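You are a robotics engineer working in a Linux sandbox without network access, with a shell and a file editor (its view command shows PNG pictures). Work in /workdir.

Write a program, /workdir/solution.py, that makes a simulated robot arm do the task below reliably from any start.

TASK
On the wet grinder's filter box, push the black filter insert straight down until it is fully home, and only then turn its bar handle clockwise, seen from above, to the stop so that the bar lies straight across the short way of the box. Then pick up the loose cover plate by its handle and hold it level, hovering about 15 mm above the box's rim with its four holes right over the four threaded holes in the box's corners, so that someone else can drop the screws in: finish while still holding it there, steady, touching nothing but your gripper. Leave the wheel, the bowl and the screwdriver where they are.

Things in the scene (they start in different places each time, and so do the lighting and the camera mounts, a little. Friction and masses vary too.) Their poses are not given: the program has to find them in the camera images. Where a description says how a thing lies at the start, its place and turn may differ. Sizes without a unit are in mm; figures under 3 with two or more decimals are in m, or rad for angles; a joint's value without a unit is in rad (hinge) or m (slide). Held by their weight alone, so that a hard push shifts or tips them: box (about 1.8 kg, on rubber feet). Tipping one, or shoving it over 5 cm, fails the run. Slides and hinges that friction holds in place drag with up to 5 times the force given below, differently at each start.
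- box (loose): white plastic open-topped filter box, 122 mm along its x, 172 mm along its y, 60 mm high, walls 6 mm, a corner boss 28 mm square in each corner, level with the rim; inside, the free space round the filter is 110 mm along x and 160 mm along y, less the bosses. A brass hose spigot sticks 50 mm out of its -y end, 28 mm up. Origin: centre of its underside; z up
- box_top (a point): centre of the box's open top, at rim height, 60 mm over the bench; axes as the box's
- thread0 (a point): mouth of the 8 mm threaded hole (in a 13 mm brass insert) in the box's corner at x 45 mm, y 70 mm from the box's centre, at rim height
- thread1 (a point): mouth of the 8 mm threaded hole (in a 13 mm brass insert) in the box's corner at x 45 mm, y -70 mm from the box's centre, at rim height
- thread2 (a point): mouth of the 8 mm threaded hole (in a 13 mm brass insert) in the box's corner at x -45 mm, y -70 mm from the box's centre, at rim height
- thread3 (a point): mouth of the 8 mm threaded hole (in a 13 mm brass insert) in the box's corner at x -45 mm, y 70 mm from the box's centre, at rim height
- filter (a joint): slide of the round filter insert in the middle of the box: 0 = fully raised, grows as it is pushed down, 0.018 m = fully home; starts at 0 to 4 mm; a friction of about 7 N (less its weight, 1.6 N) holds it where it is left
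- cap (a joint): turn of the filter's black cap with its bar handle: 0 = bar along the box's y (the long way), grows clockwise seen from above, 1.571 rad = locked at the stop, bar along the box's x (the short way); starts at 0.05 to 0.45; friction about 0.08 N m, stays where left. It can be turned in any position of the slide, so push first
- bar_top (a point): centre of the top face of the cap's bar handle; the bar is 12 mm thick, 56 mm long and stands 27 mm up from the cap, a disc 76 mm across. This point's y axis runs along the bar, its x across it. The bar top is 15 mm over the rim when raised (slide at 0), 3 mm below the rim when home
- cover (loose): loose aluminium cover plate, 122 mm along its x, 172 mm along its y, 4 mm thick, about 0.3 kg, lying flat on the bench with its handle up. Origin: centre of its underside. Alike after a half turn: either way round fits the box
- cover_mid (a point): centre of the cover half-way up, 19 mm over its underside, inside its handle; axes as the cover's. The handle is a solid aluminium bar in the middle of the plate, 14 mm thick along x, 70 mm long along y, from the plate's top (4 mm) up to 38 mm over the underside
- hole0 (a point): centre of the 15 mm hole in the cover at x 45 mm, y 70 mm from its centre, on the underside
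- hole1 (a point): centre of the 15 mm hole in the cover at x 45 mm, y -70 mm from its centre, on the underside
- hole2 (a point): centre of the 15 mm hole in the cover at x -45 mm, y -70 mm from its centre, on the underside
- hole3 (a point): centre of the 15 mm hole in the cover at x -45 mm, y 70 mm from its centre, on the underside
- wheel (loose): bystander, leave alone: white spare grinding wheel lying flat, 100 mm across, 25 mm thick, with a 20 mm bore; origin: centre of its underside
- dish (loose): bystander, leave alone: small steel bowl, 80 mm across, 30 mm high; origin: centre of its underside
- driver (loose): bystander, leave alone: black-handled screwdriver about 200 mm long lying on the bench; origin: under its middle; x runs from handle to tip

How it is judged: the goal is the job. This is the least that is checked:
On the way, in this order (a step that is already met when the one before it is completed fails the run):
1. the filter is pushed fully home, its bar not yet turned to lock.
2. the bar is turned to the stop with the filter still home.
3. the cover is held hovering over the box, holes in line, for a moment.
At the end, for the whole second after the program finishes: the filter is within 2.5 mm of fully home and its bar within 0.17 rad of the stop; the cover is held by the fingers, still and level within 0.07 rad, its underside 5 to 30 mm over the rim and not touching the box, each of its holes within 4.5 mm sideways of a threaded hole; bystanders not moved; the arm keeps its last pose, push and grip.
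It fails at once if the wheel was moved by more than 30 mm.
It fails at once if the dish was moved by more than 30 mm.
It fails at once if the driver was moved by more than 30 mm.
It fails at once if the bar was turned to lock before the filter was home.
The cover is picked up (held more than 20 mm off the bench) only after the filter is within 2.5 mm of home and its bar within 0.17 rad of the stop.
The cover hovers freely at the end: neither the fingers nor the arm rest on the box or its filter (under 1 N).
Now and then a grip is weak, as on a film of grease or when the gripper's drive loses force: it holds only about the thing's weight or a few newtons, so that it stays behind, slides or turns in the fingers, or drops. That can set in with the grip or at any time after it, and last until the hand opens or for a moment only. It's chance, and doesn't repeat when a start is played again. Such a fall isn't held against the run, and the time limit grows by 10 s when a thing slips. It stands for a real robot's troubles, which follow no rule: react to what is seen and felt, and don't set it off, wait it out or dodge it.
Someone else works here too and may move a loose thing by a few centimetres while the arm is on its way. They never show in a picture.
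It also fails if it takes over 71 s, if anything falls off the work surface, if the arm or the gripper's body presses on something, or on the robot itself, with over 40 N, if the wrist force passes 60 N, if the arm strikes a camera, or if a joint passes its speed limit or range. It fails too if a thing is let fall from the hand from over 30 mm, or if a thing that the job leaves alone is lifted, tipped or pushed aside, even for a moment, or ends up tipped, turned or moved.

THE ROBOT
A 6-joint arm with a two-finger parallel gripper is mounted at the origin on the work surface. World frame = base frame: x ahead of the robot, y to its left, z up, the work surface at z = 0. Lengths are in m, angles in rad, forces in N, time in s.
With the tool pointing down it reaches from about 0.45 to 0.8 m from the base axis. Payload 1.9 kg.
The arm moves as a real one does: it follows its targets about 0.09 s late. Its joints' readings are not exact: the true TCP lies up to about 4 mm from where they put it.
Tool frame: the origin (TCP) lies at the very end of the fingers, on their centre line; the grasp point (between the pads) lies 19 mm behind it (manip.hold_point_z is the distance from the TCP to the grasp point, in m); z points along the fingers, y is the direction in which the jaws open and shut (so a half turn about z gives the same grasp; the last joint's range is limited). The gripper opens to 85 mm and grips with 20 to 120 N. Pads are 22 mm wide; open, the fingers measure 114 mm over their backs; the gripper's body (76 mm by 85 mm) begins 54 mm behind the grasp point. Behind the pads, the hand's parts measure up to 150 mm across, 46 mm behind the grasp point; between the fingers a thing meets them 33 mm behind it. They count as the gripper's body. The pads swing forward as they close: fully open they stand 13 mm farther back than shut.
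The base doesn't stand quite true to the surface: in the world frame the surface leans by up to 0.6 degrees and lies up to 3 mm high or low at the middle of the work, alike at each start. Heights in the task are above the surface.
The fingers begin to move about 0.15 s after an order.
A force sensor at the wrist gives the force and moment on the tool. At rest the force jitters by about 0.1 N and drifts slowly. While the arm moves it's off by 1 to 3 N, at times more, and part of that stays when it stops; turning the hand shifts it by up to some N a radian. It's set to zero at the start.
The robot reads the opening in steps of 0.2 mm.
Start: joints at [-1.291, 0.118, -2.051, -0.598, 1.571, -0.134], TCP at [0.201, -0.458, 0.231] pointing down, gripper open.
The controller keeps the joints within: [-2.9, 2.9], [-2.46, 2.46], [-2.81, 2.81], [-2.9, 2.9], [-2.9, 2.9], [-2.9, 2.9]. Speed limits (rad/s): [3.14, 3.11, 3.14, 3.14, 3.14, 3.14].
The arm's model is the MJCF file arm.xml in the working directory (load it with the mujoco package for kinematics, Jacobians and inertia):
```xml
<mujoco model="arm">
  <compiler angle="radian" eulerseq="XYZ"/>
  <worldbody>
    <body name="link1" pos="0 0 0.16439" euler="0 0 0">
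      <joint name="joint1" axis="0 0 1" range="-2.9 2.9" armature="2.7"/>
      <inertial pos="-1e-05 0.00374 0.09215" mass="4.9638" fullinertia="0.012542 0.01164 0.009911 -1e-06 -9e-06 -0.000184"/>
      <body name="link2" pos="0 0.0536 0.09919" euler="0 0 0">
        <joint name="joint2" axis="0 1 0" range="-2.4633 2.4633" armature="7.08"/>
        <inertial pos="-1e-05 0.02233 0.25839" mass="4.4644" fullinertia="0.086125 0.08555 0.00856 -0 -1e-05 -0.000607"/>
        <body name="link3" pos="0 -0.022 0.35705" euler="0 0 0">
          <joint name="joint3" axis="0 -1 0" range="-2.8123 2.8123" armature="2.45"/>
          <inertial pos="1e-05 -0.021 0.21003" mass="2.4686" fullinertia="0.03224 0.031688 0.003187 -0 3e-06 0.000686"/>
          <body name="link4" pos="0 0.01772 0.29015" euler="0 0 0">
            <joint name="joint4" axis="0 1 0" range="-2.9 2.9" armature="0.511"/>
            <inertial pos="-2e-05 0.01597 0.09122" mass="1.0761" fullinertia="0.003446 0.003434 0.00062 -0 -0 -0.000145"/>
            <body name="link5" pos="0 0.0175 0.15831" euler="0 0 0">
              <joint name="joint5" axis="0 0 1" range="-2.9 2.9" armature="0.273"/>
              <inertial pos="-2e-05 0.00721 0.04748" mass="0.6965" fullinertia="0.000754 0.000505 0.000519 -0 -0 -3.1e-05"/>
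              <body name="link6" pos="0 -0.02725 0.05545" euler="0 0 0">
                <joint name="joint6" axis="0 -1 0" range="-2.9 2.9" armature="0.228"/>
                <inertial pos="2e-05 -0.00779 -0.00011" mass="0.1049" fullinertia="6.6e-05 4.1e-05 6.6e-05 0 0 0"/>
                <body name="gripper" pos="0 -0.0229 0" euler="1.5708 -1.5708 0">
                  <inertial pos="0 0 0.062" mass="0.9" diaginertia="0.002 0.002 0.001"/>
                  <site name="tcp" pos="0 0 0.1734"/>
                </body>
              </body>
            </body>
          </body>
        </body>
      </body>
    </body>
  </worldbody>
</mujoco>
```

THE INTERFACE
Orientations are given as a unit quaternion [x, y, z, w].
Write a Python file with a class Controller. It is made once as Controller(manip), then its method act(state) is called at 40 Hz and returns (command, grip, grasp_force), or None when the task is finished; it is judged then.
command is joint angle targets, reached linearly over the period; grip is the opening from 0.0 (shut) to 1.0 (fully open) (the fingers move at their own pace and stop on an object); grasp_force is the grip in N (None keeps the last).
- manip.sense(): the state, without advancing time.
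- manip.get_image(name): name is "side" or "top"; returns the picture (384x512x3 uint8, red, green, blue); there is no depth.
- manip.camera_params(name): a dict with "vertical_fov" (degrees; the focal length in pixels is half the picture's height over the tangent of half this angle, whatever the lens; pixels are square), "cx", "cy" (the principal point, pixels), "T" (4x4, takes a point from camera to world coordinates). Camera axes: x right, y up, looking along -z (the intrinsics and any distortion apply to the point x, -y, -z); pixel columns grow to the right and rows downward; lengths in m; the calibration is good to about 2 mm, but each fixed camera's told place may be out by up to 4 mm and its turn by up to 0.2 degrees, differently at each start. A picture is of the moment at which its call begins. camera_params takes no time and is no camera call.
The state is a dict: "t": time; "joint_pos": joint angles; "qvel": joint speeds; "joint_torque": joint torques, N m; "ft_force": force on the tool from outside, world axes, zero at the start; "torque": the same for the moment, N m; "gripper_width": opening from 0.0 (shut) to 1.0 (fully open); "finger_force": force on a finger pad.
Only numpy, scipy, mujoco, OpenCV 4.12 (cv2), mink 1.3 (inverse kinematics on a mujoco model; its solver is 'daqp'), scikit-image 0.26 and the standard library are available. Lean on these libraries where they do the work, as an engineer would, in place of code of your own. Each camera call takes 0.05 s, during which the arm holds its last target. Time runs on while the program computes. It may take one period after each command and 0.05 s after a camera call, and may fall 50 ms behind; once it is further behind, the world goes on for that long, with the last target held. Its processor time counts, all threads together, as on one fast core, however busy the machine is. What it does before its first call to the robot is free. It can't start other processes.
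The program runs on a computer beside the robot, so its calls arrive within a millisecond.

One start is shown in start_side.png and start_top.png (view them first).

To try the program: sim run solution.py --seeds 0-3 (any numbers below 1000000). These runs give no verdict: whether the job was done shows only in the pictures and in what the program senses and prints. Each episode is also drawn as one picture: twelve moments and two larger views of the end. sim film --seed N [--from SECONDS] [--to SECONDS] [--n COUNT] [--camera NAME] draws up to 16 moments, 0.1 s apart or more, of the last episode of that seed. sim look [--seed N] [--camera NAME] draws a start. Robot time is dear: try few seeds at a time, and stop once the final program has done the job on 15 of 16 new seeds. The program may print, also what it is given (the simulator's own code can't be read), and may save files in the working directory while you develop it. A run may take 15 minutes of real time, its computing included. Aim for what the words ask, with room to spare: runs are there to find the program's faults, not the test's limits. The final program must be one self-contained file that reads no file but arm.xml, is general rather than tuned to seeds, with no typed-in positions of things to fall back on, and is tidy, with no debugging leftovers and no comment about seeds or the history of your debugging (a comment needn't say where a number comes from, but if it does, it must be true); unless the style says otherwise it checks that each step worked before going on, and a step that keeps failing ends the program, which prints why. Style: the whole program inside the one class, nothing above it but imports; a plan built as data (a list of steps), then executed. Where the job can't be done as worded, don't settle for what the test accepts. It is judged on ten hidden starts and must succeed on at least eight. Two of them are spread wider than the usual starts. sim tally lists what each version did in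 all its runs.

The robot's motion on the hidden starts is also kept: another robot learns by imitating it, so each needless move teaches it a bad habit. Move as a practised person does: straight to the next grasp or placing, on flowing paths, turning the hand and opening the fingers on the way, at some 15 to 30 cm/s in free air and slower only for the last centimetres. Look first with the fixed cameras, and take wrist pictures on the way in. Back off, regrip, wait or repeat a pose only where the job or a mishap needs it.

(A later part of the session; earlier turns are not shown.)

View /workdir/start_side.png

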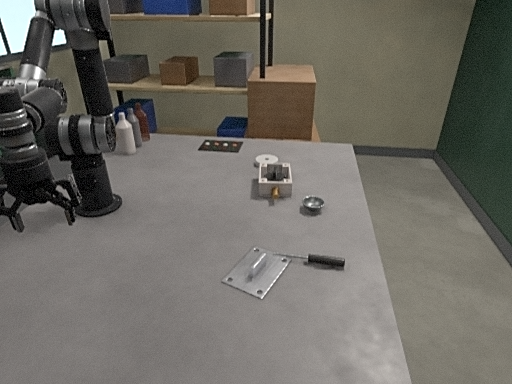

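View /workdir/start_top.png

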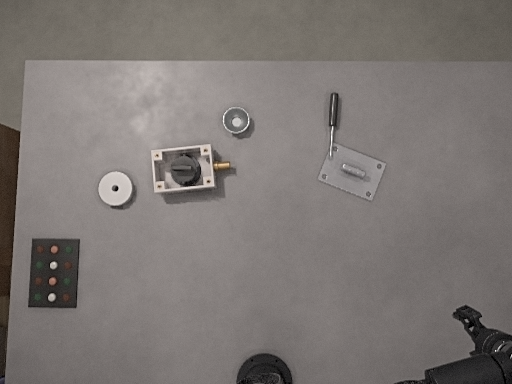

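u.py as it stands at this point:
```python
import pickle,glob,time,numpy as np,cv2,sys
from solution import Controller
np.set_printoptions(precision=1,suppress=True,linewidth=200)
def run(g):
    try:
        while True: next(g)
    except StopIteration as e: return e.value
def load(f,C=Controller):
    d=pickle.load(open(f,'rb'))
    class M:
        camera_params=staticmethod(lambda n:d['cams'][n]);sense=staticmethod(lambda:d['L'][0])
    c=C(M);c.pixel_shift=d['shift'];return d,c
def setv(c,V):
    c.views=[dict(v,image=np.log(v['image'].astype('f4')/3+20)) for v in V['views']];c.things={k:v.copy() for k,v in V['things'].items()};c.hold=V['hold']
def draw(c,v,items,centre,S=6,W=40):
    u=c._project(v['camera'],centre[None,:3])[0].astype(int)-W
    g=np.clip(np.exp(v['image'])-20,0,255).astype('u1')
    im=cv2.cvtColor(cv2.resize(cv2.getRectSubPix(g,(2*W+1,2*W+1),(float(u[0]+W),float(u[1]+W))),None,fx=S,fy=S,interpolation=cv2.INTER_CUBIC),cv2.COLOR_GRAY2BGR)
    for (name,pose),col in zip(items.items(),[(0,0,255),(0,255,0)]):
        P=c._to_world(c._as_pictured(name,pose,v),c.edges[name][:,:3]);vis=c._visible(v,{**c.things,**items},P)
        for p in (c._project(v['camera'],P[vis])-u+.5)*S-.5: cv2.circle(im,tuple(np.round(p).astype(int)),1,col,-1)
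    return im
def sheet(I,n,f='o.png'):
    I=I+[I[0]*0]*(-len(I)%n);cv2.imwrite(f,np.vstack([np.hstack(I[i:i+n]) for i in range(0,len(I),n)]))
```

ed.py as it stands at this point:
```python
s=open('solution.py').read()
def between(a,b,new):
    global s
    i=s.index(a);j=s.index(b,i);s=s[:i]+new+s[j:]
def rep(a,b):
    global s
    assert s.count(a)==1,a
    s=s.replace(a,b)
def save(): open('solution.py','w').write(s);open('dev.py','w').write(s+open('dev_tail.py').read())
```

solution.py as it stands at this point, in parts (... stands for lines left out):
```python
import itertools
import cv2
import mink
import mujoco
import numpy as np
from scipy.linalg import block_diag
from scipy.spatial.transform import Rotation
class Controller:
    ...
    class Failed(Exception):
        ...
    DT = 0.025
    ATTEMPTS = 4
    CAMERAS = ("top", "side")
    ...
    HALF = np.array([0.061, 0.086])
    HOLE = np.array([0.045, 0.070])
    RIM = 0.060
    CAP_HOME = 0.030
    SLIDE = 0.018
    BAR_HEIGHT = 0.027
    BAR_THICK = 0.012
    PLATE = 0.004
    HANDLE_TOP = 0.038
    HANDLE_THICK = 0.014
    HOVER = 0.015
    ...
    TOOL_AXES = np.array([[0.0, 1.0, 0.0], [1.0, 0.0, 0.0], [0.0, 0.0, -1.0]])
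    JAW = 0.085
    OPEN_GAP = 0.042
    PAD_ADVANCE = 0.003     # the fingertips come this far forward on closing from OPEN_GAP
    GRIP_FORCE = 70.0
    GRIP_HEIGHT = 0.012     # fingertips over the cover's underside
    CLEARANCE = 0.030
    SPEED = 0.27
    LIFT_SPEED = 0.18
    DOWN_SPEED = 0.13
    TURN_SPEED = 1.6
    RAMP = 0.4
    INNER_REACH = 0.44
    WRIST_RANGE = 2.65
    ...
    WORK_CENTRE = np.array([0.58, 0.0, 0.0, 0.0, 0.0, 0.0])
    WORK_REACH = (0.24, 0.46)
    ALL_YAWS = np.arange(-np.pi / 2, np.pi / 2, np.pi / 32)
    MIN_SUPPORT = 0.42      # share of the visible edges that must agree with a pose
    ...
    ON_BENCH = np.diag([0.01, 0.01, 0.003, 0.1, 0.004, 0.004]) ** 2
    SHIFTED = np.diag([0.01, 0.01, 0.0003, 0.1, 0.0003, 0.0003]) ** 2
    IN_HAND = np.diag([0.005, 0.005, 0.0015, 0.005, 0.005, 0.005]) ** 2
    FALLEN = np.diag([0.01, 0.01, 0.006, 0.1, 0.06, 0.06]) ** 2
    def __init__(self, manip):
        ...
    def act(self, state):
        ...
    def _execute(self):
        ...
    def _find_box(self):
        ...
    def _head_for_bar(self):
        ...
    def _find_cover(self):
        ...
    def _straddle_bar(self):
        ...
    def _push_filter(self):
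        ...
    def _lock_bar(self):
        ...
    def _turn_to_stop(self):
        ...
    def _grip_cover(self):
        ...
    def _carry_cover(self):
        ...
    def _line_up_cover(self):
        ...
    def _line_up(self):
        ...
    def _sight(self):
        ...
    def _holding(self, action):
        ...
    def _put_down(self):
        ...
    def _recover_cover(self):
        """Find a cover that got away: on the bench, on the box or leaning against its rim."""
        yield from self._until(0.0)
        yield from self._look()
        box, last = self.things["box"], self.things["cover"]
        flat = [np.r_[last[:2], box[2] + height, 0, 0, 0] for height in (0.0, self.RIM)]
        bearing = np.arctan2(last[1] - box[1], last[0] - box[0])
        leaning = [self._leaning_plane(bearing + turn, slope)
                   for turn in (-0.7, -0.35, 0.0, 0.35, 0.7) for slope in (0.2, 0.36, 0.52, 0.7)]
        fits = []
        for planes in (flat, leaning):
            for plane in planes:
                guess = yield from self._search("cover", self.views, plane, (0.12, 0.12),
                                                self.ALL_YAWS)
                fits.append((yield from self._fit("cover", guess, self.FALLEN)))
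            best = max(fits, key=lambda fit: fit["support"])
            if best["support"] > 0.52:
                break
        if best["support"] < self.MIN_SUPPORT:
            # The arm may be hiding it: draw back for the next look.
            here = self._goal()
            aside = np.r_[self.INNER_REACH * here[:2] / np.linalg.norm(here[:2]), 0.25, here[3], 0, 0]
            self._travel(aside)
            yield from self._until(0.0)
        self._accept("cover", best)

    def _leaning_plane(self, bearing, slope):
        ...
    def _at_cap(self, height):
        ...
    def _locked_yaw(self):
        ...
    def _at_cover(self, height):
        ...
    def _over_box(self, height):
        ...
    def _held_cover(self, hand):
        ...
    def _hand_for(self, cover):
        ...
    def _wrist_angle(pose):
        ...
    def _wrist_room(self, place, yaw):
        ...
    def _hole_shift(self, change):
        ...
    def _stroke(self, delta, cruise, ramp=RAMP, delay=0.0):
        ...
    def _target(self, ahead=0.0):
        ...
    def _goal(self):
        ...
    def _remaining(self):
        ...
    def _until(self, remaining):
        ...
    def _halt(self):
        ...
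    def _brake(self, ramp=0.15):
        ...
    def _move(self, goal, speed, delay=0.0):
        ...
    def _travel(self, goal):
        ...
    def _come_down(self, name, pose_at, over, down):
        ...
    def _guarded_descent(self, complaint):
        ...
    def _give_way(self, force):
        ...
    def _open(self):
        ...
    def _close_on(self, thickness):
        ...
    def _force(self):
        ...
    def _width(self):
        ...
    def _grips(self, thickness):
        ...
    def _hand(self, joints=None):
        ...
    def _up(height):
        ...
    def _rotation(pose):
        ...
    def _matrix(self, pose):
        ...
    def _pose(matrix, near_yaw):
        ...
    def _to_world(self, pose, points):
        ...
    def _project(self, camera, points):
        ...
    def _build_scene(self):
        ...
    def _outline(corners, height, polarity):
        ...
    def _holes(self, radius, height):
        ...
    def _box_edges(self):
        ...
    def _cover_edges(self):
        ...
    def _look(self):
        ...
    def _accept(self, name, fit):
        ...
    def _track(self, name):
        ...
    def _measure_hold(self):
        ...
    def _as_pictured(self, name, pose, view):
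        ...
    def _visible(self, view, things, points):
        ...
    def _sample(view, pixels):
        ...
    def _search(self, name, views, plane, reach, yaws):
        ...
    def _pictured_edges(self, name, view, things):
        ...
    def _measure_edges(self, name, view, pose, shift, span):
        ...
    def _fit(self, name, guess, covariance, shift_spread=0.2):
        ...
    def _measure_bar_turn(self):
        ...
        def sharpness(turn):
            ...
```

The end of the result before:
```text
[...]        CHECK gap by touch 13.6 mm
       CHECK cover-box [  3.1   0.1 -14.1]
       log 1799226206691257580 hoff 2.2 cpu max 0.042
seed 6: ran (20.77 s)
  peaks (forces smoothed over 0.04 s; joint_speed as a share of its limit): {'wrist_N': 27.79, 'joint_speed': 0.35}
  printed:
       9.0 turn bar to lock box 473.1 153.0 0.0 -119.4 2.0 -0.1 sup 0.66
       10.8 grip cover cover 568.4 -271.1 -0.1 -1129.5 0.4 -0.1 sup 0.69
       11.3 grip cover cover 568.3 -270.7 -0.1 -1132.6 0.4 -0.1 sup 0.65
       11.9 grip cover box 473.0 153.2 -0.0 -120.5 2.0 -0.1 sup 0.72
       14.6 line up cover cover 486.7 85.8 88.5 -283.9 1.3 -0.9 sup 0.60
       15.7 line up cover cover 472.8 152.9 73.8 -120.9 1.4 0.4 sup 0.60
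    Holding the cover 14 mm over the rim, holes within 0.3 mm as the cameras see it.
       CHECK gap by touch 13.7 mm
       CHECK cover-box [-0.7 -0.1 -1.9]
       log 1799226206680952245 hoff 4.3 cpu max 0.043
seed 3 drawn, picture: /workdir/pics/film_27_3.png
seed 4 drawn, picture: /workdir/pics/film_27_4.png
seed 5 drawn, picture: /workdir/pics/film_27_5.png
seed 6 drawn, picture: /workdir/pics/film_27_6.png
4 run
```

```bash
cd /workdir; cat > t5.py <<'E'
from u import *
I=[]
for f in sorted(glob.glob('data/r_*')):
    d,c=load(f);V=d['V'][-2];setv(c,V);b=c.things['box'];e=b+[0,0,.075,0,0,0]
    I+=[draw(c,v,{'cover':e},e) for v in c.views]
    V=d['V'][-1];setv(c,V);c.things={};e=b+[0,0,.06,0,0,0]
    I+=[draw(c,v,{'cover':e},e) for v in c.views]
    L=[l for l in d['L'] if l['tag']=='check'];print(f,b*1e3)
    for l in L[::6][:16]: print('  ',l['hand']*1e3,l['ft_force'],l['torque']*100,round(l['gripper_width']*85,1))
sheet(I,4)
E
python t5.py | head -36
```

View /workdir/o.png

```text
data/r_1799226206680952245.pkl [ 473.   153.2   -0.  -120.5    2.    -0.1]
   [ 475.5  153.2   93.1 -120.2    1.8    0.9] [-0.6 -0.8 -2.2] [-2.2  0.8 -4.2] 12.5
   [ 476.2  153.3   93.8 -120.2    2.4   -2.5] [-1.2 -1.  -2.4] [-3.1  2.8 -4.3] 12.5
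   [ 477.   153.5   93.1 -120.2    2.9   -5.1] [-1.5 -0.7 -2. ] [-2.7  2.6 -4.6] 12.5
   [ 476.8  153.4   90.5 -120.2    2.6   -3.5] [-0.9 -1.1 -2.2] [-3.9  2.3 -5.8] 12.5
   [ 476.   153.3   87.9 -120.2    2.3   -1.3] [-0.8 -1.1 -2.3] [-3.3  2.4 -4. ] 12.5
   [ 475.8  153.3   85.8 -120.2    2.1   -0.7] [-0.7 -0.7 -2.2] [-1.4  2.4 -3.4] 12.5
   [ 475.6  153.2   83.9 -120.2    2.1   -0.4] [-0.5 -1.1 -2.4] [-2.4  1.4 -3.1] 12.5
   [ 475.6  153.2   82.  -120.2    2.    -0.3] [-0.9 -1.  -2. ] [-4.   2.2 -5.7] 12.5
   [ 475.6  153.2   80.2 -120.2    2.1   -0.2] [-1.  -1.1 -2.6] [-3.1  2.7 -4.6] 12.5
   [ 476.3  153.4   79.3 -120.2    3.    -3. ] [-2.9 -1.3  8.9] [ 1.9 57.9 -4. ] 12.5
   [ 476.4  153.5   79.  -120.2    3.    -3.4] [-1.4 -0.5  0.2] [-1.5  5.2 -5.3] 18.4
   [ 476.1  153.4   78.5 -120.2    2.8   -2.3] [-0.9 -0.6  0.2] [-3.3  1.9 -2.5] 40.6
   [ 475.2  153.2   78.1 -120.2    2.2    1.2] [-0.9 -0.8 -0.5] [-1.1  1.8 -5.2] 42.1
   [ 472.   152.7   86.1 -120.2    0.5   10.6] [-0.5 -0.9 -0.5] [-4.   2.5 -2.9] 42.1
   [ 472.7  152.8  108.1 -120.2    1.     7.8] [-0.8 -1.8  1.2] [-3.9 -0.4 -5. ] 42.1
   [ 472.2  149.2  129.5 -127.1    2.     2.4] [-1.1  0.5  0. ] [ 4.6  4.3 -5.4] 42.1
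data/r_1799226206691257580.pkl [ 471.5 -206.8   -0.6 -191.4    1.7   -1.2]
   [ 474.2 -210.8   87.5 -191.3    2.2   -0.3] [ 0.1 -1.  -2.8] [-6.2 -2.3  3.6] 12.7
   [ 474.8 -211.2   88.1 -191.3    0.6   -3. ] [ 0.1 -1.1 -2.3] [-7.8  1.1  4. ] 12.7
   [ 475.3 -211.5   87.  -191.3   -0.3   -4.4] [-0.  -0.7 -2.9] [-7.   0.8  3.5] 12.7
   [ 475.5 -211.6   84.7 -191.3    0.1   -3.9] [-0.4 -0.8 -2.3] [-5.7  2.4  3.3] 12.7
   [ 475.6 -211.7   82.9 -191.3   -0.    -4. ] [ 0.4 -1.2 -2.9] [-7.9 -3.9  4.7] 12.7
   [ 474.9 -211.2   80.4 -191.3    1.    -2.3] [ 0.1 -0.9 -2.8] [-5.6 -0.1  4.1] 12.7
   [ 474.6 -211.1   78.3 -191.3    1.4   -1.7] [ 0.1 -1.4 -3. ] [-8.9 -0.3  5.6] 12.7
   [ 474.5 -211.    76.4 -191.3    1.5   -1.5] [ 0.4 -0.9 -2.7] [-5.4 -0.3  2.9] 12.7
   [ 474.4 -211.    74.6 -191.3    1.6   -1.3] [ 0.  -1.3 -2.5] [-8.1 -0.4  4.6] 12.7
   [ 475.1 -211.4   73.9 -191.3   -0.    -3.9] [-2.5  0.1  9.8] [17.4 85.3  5.3] 12.7
   [ 475.  -211.3   73.5 -191.3    0.1   -3.7] [ 0.4 -1.3  0. ] [-6.7 -1.4  4.5] 22.1
   [ 474.8 -211.2   73.2 -191.3    0.6   -3. ] [ 0.6 -1.3 -0.2] [-6.9 -3.3  4.9] 41.7
   [ 473.7 -210.5   73.1 -191.3    3.3    1.4] [ 0.7 -0.5 -1.3] [-3.8 -4.7  3.5] 42.1
   [ 471.3 -209.1   85.  -191.3    7.2    7.8] [-0.4 -1.4  0.1] [-10.8   2.8   5.4] 42.1
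   [ 472.  -209.5  110.  -191.3    5.3    4.7] [ 0.7 -1.1 -0. ] [-4.1 -2.9  3. ] 42.1
   [ 471.4 -204.6  132.3 -178.5    1.2   -2. ] [ 0.6 -2.2  1. ] [-15.9  -2.5   3.8] 42.1
data/r_1799226206691472661.pkl [ 516.3  117.8    0.  -402.4    2.3   -0.4]
   [ 519.8  116.6   90.7 -399.4    2.1    0.8] [ 1.3  0.5 -3.6] [ 1.  -3.8  1.7] 12.5
```

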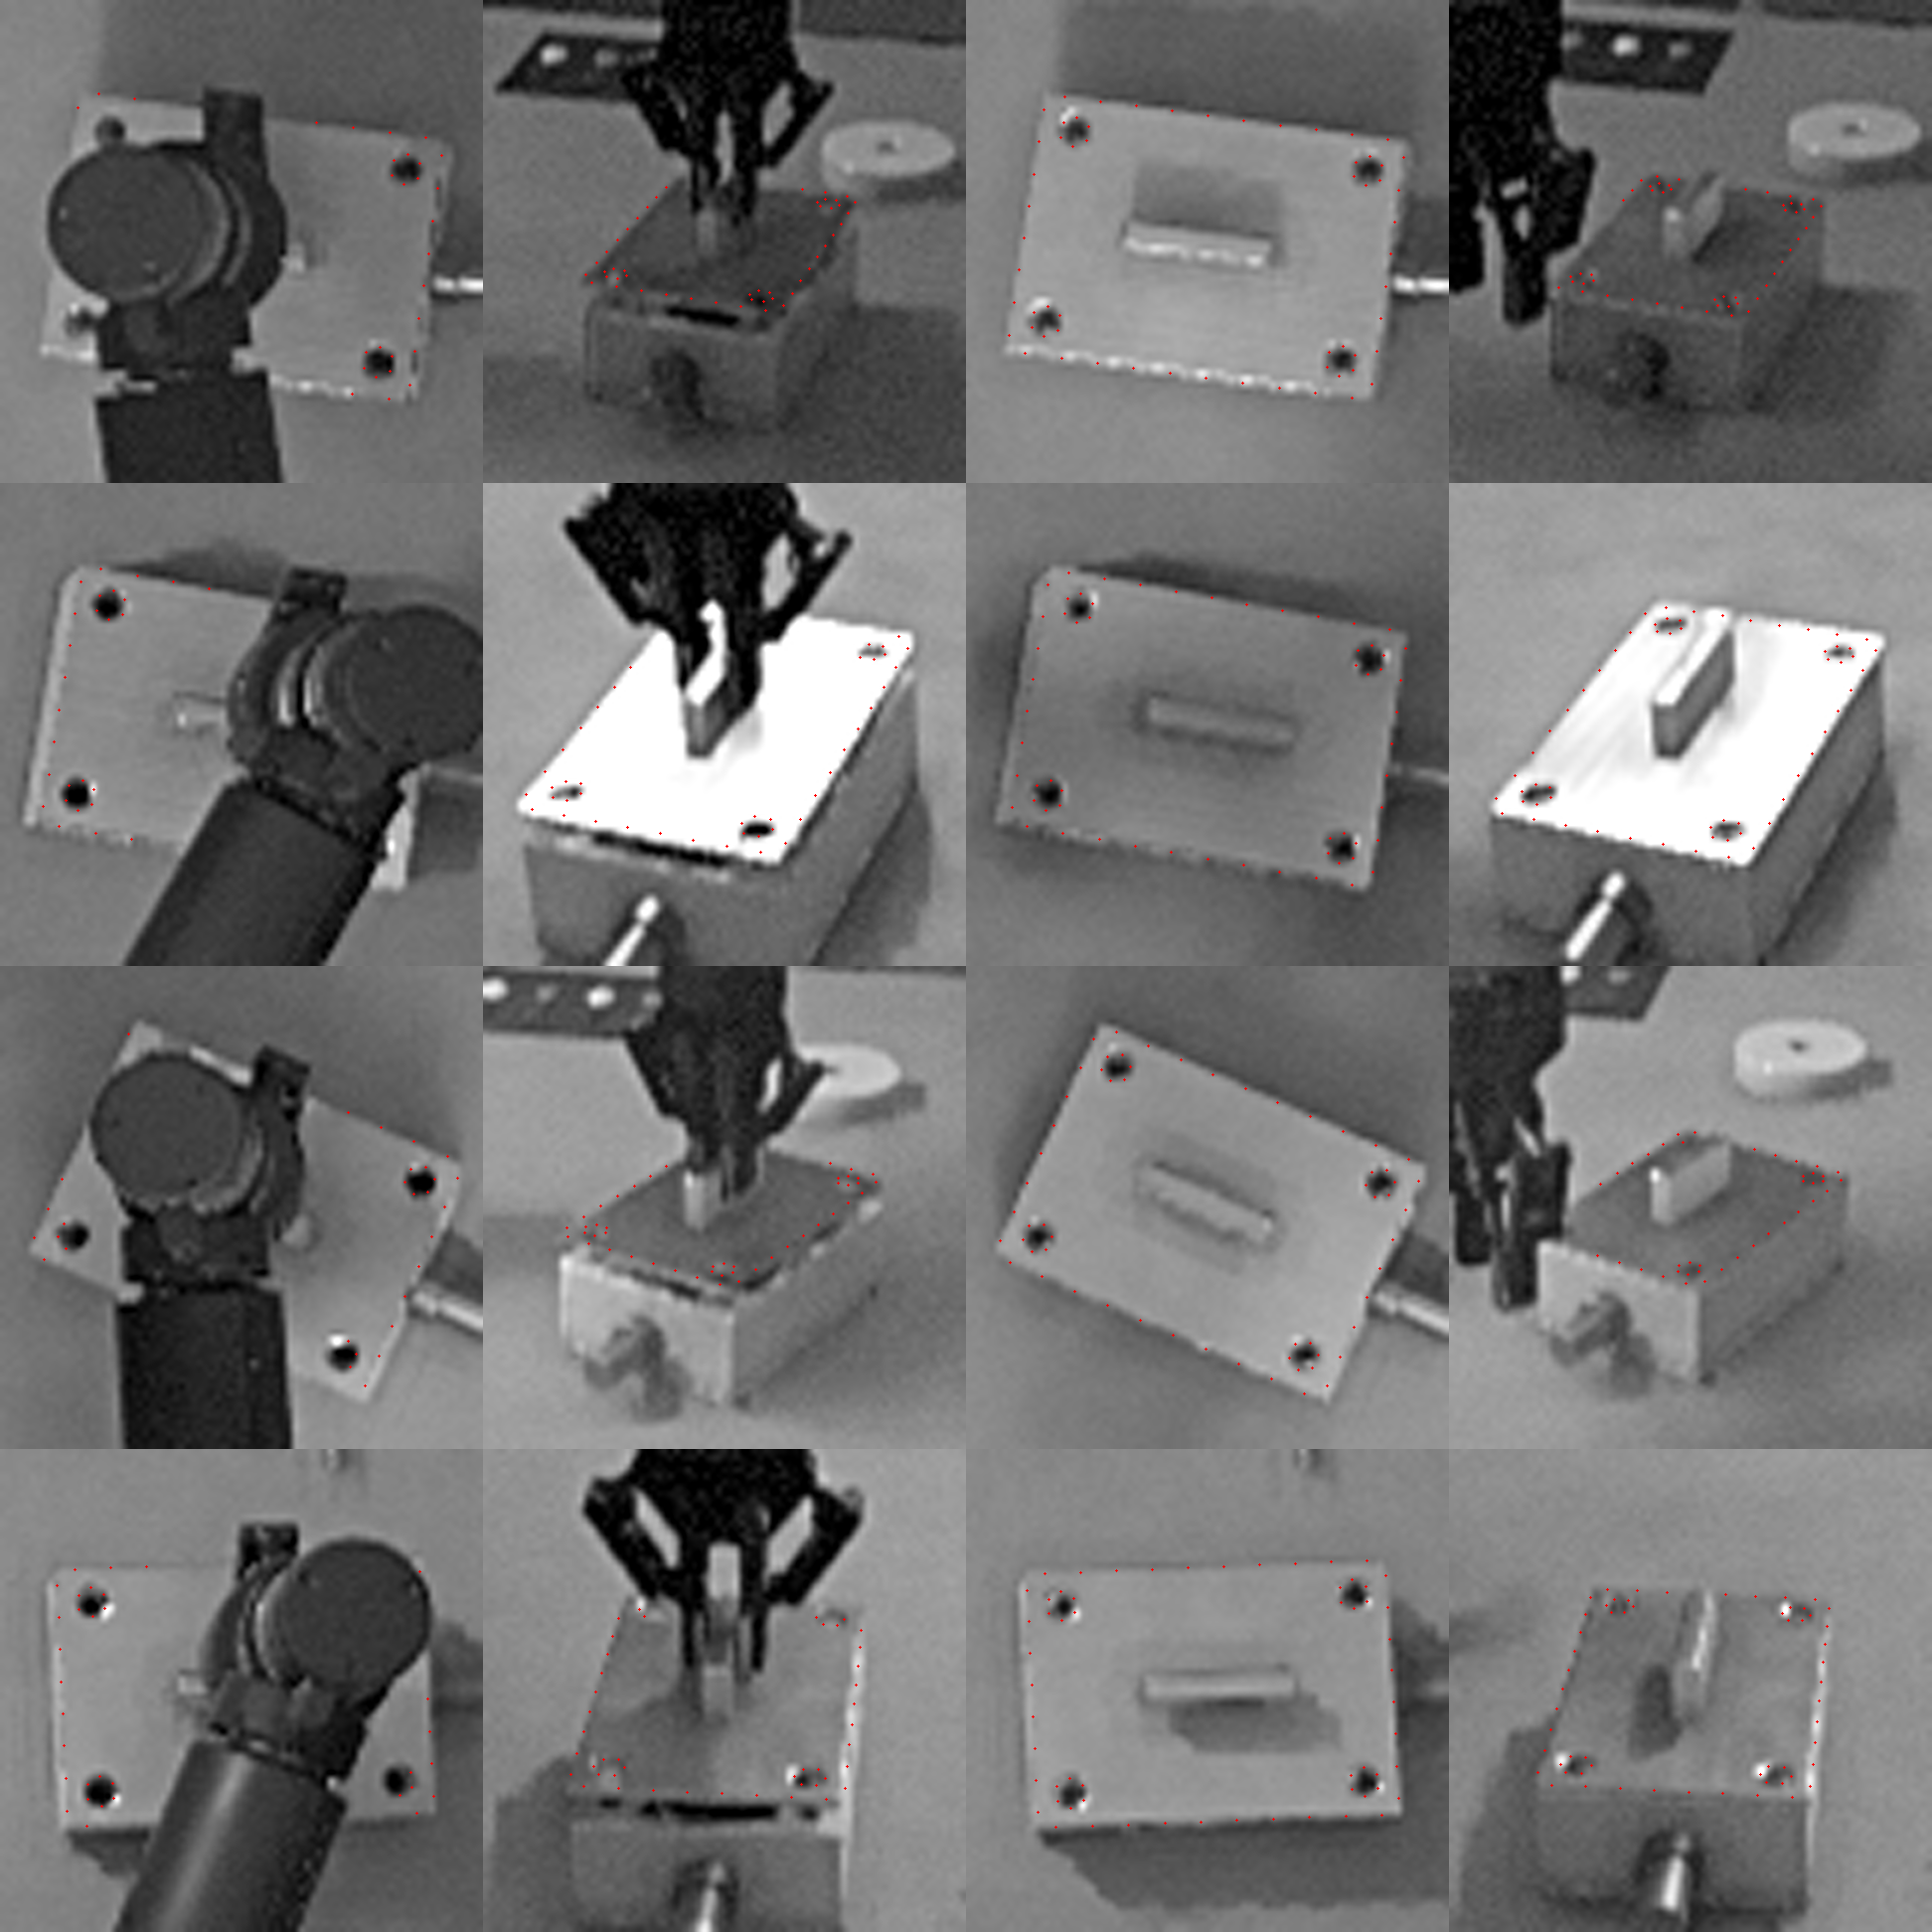

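```bash
cd /workdir; python - <<'E'
from u import *
for f in sorted(glob.glob('data/r_*')):
    d,c=load(f);setv(c,d['V'][-1]);b=c.things['box'];c.things={}
    r=run(c._fit('cover',b+[0,0,.06,0,0,0],c.SHIFTED,.1));print((r['pose']-b)[[0,1,3]]*1e3)
E
mv data/r_* old/
cat > drop_tail.py <<'E'


_D = Controller
class Controller(_D):
    drop=None;done=False
    def act(s,st):
        r=super().act(st)
        if r is None: return r
        if s.hold is not None and not s.done and s.drop is None:
            D=DIST[int(abs(s.things['box'][1])*1e3/50)%len(DIST)]
            if np.linalg.norm((s._hand()-s.things['box'])[:2])<D: s.drop=0;print('   DROP at',st['t'],D)
        if s.drop is not None and not s.done:
            s.drop+=1
            if s.drop>5: s.done=True
            return r[0],.3,r[2]
        return r
E
(cat dev.py drop_tail.py; echo "DIST=[.18]") > drop.py; sim run drop.py --seeds 4-5 | grep -v "straddle\|find "
```

```text
[ 0.   0.3 -1.6]
[ 1.   1.  -2.6]
[ 0.6 -0.9 -6.1]
[0.4 1.8 3.6]
seed 4: ran (20.1 s)
  peaks (forces smoothed over 0.04 s; joint_speed as a share of its limit): {'wrist_N': 26.03, 'joint_speed': 0.64}
  printed:
       8.6 turn bar to lock box 516.3 117.6 0.0 -400.7 2.3 -0.4 sup 0.60
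       10.1 grip cover cover 519.4 -194.9 -2.1 -557.6 -0.2 -0.5 sup 0.72
       10.5 grip cover cover 519.3 -195.0 -2.2 -555.1 -0.2 -0.5 sup 0.65
       11.1 grip cover box 516.3 117.8 0.0 -402.4 2.3 -0.4 sup 0.67
       DROP at 12.775 0.18
    13.4 s: 'carry cover' failed: the grip on the cover gave way
       14.2 grip cover cover 459.9 -66.2 -3.6 -387.7 18.2 14.3 sup 0.69
       14.7 grip cover cover 459.9 -66.3 -3.6 -387.6 18.2 14.3 sup 0.70
       15.1 grip cover cover 460.0 -66.5 -3.6 -390.8 18.2 14.3 sup 0.64
       15.7 grip cover box 516.3 117.7 0.0 -402.8 2.3 -0.4 sup 0.65
       17.6 line up cover cover 493.6 56.0 91.4 -405.1 13.7 0.7 sup 0.59
       18.7 line up cover cover 516.3 118.5 74.4 -402.3 2.6 1.2 sup 0.59
    Holding the cover 14 mm over the rim, holes within 0.4 mm as the cameras see it.
       log 1799226257901644650 hoff 4.0 cpu max 0.039
seed 5: ran (20.12 s)
  peaks (forces smoothed over 0.04 s; joint_speed as a share of its limit): {'wrist_N': 26.02, 'joint_speed': 0.4}
  printed:
       7.3 turn bar to lock box 471.5 -206.9 -0.6 -190.5 1.7 -1.2 sup 0.68
       9.5 grip cover cover 476.6 301.6 3.6 -1016.1 -0.2 -0.4 sup 0.82
       9.9 grip cover cover 476.6 301.8 3.6 -1019.5 -0.2 -0.4 sup 0.79
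       10.6 grip cover box 471.5 -206.8 -0.6 -191.4 1.7 -1.2 sup 0.70
       DROP at 12.9 0.18
    13.5 s: 'carry cover' failed: the grip on the cover gave way
       14.4 grip cover cover 492.2 -23.3 1.5 -185.4 21.9 3.2 sup 0.83
       14.7 grip cover cover 492.2 -23.3 1.5 -185.9 21.9 3.2 sup 0.83
       15.2 grip cover cover 492.0 -23.4 1.5 -188.4 21.9 3.2 sup 0.84
       15.8 grip cover box 471.6 -206.6 -0.6 -189.8 1.7 -1.2 sup 0.67
       17.6 line up cover cover 476.5 -132.5 91.0 -187.4 11.0 -2.8 sup 0.81
       18.7 line up cover cover 471.2 -206.8 73.8 -191.1 2.7 0.5 sup 0.76
    Holding the cover 14 mm over the rim, holes within 0.5 mm as the cameras see it.
       log 1799226257928526800 hoff 2.2 cpu max 0.040
seed 4 drawn, picture: /workdir/pics/film_29_4.png
seed 5 drawn, picture: /workdir/pics/film_29_5.png
2 run
```

```bash
cd /workdir; python - <<'E'
from ed import *
rep('''        if best["support"] < self.MIN_SUPPORT:
            # The arm''','''        if np.linalg.norm(best["pose"][4:]) < 0.05:
            best = yield from self._fit("cover", best["pose"] * [1, 1, 1, 1, 0, 0], self.ON_BENCH)
        if best["support"] < self.MIN_SUPPORT:
            # The arm''')
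save()
E
mv data/r_* old/; (cat dev.py drop_tail.py; echo "DIST=[.16,.16,.145,.16,.13,.04]") > drop.py; sim run drop.py --seeds 3-8 | grep -v "straddle\|find \|turn bar\|drawn"
```

```text
seed 3: ran (19.32 s)
  peaks (forces smoothed over 0.04 s; joint_speed as a share of its limit): {'wrist_N': 24.55, 'joint_speed': 0.37}; upsets: ['cover was moved 25 mm at 3.2 s']
  printed:
       9.6 grip cover cover 487.9 180.8 0.6 -1754.9 -0.3 0.7 sup 0.71
       10.0 grip cover cover 488.3 180.3 0.6 -1750.2 -0.3 0.7 sup 0.65
       10.6 grip cover box 537.3 -138.2 -1.0 61.7 0.4 0.6 sup 0.70
       DROP at 12.4 0.145
    13.0 s: 'line up cover' failed: the grip on the cover gave way
       13.9 grip cover cover 528.4 -72.4 59.3 283.3 0.7 0.6 sup 0.63
       14.4 grip cover cover 528.4 -72.3 59.3 -2857.0 0.7 0.6 sup 0.62
       14.8 grip cover cover 528.9 -72.2 59.3 -2852.1 0.7 0.6 sup 0.59
       16.8 line up cover cover 531.6 -91.7 89.0 -2918.3 3.0 -0.8 sup 0.57
       17.9 line up cover cover 537.2 -139.2 73.5 -3080.9 2.3 1.5 sup 0.58
    Holding the cover 14 mm over the rim, holes within 0.4 mm as the cameras see it.
       log 1799226292516513300 hoff 3.1 cpu max 0.039
seed 4: ran (20.02 s)
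  peaks (forces smoothed over 0.04 s; joint_speed as a share of its limit): {'wrist_N': 26.03, 'joint_speed': 0.64}
  printed:
       10.1 grip cover cover 519.4 -194.9 -2.1 -557.6 -0.2 -0.5 sup 0.72
       10.5 grip cover cover 519.3 -195.0 -2.2 -555.1 -0.2 -0.5 sup 0.65
       11.1 grip cover box 516.3 117.8 0.0 -402.4 2.3 -0.4 sup 0.67
       DROP at 12.925 0.145
    13.6 s: 'line up cover' failed: the grip on the cover gave way
       14.5 grip cover cover 511.3 50.9 57.3 -459.7 0.5 -0.4 sup 0.58
       15.1 grip cover cover 511.2 51.1 57.3 -459.8 0.5 -0.4 sup 0.58
       15.5 grip cover cover 511.4 51.0 57.3 -460.7 0.5 -0.4 sup 0.56
       17.4 line up cover cover 509.9 71.4 90.4 -448.3 -0.3 -2.2 sup 0.54
       18.6 line up cover cover 516.0 118.2 74.2 -404.2 2.4 0.4 sup 0.67
    Holding the cover 14 mm over the rim, holes within 0.5 mm as the cameras see it.
       log 1799226292423078100 hoff 4.0 cpu max 0.041
seed 5: ran (19.92 s)
  peaks (forces smoothed over 0.04 s; joint_speed as a share of its limit): {'wrist_N': 26.02, 'joint_speed': 0.4}
  printed:
       9.5 grip cover cover 476.6 301.6 3.6 -1016.1 -0.2 -0.4 sup 0.82
       9.9 grip cover cover 476.6 301.8 3.6 -1019.5 -0.2 -0.4 sup 0.79
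       10.6 grip cover box 471.5 -206.8 -0.6 -191.4 1.7 -1.2 sup 0.70
       DROP at 13.075 0.13
    13.7 s: 'line up cover' failed: the grip on the cover gave way
       14.6 grip cover cover 471.0 -150.6 61.0 -231.8 1.5 -0.2 sup 0.69
       15.1 grip cover cover 471.1 -150.6 61.0 -231.2 1.5 -0.2 sup 0.69
       15.6 grip cover cover 471.1 -150.5 61.1 -230.0 1.5 -0.2 sup 0.69
       17.4 line up cover cover 468.5 -155.7 85.9 -217.5 4.7 -1.1 sup 0.75
       18.5 line up cover cover 471.0 -207.1 73.8 -190.8 3.8 0.2 sup 0.72
    Holding the cover 14 mm over the rim, holes within 0.6 mm as the cameras see it.
       log 1799226292502843709 hoff 2.2 cpu max 0.043
seed 6: stopped at 20.77 s: the force at the wrist passed 60 N (20.77 s)
  peaks (forces smoothed over 0.04 s; joint_speed as a share of its limit): {'wrist_N': 61.51, 'joint_speed': 0.35}
  printed:
       10.8 grip cover cover 568.4 -271.1 -0.1 -1129.5 0.4 -0.1 sup 0.69
       11.3 grip cover cover 568.3 -270.7 -0.1 -1132.6 0.4 -0.1 sup 0.65
       11.9 grip cover box 473.0 153.2 -0.0 -120.5 2.0 -0.1 sup 0.72
    13.1 s: 'carry cover' failed: the grip on the cover gave way
       13.9 grip cover cover 568.1 -269.6 0.2 -1136.1 -0.8 0.5 sup 0.69
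       14.3 grip cover box 473.0 153.3 0.0 -120.8 2.0 -0.1 sup 0.70
    15.6 s: 'carry cover' failed: the grip on the cover gave way
       16.5 grip cover cover 563.7 -266.8 0.8 -1149.9 0.1 0.6 sup 0.69
       17.4 grip cover box 473.0 153.2 0.0 -120.2 2.1 -0.1 sup 0.72
       DROP at 19.575 0.16
seed 7: ran (34.18 s, 0.05 s of it while the program computed)
  peaks (forces smoothed over 0.04 s; joint_speed as a share of its limit): {'wrist_N': 26.9, 'joint_speed': 0.44}
  printed:
       10.2 grip cover cover 515.8 312.4 -0.5 -1880.2 0.6 0.9 sup 0.68
       10.7 grip cover cover 515.5 311.8 -0.5 -1876.8 0.6 0.9 sup 0.61
       11.3 grip cover box 495.7 -160.3 -0.6 -382.1 0.2 -1.2 sup 0.69
       DROP at 13.6 0.16
    14.2 s: 'carry cover' failed: the grip on the cover gave way
       15.1 grip cover cover 496.9 -164.8 59.9 -389.9 1.1 -0.2 sup 0.63
       15.5 grip cover cover 497.9 -162.3 59.8 -381.0 1.1 -0.2 sup 0.60
       15.9 grip cover cover 497.8 -162.5 59.6 -379.4 1.1 -0.2 sup 0.60
    18.0 s: 'grip cover' failed: no firm grip; the fingers closed to 0 mm
       23.6 grip cover cover 488.4 -128.9 109.7 1187.8 282.2 521.9 sup 0.40
    23.6 s: 'grip cover' failed: the cover isn't seen
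       24.2 grip cover cover 496.9 -163.2 58.9 -383.8 0.9 -0.3 sup 0.82
       24.6 grip cover cover 496.3 -160.6 58.7 -385.9 0.9 -0.3 sup 0.65
       25.1 grip cover cover 496.2 -163.1 58.7 -386.5 0.9 -0.3 sup 0.70
    27.2 s: 'grip cover' failed: no firm grip; the fingers closed to 0 mm
       32.7 grip cover cover 497.9 -159.2 78.2 -274.7 169.1 -122.4 sup 0.36
    32.7 s: 'grip cover' failed: the cover isn't seen
    Giving up: 'grip cover' failed 4 times.
       log 1799226315547050548 hoff 2.5 cpu max 0.044
seed 8: ran (21.7 s)
  peaks (forces smoothed over 0.04 s; joint_speed as a share of its limit): {'wrist_N': 25.32, 'joint_speed': 0.35}; upsets: ['cover was moved 16 mm at 10.8 s']
  printed:
       11.0 grip cover cover 522.3 -221.1 -1.9 -2580.8 0.2 1.3 sup 0.54
       11.4 grip cover cover 531.7 -207.9 -2.0 -2582.9 0.2 1.3 sup 0.73
       12.5 grip cover box 487.3 242.7 1.1 249.3 1.1 -0.2 sup 0.73
       DROP at 14.875 0.13
    15.5 s: 'line up cover' failed: the grip on the cover gave way
       16.4 grip cover cover 488.8 188.1 58.5 273.5 0.7 0.3 sup 0.67
       16.9 grip cover cover 488.8 188.2 58.5 -2871.3 0.8 0.3 sup 0.70
       17.4 grip cover cover 488.7 188.2 58.5 -2870.4 0.8 0.4 sup 0.68
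       19.1 line up cover cover 486.4 192.7 86.9 -2879.1 1.0 -0.3 sup 0.66
       20.3 line up cover cover 487.4 242.5 75.2 -2893.8 1.2 1.8 sup 0.60
    Holding the cover 14 mm over the rim, holes within 0.3 mm as the cameras see it.
       log 1799226315885084682 hoff 4.0 cpu max 0.042
6 run
```

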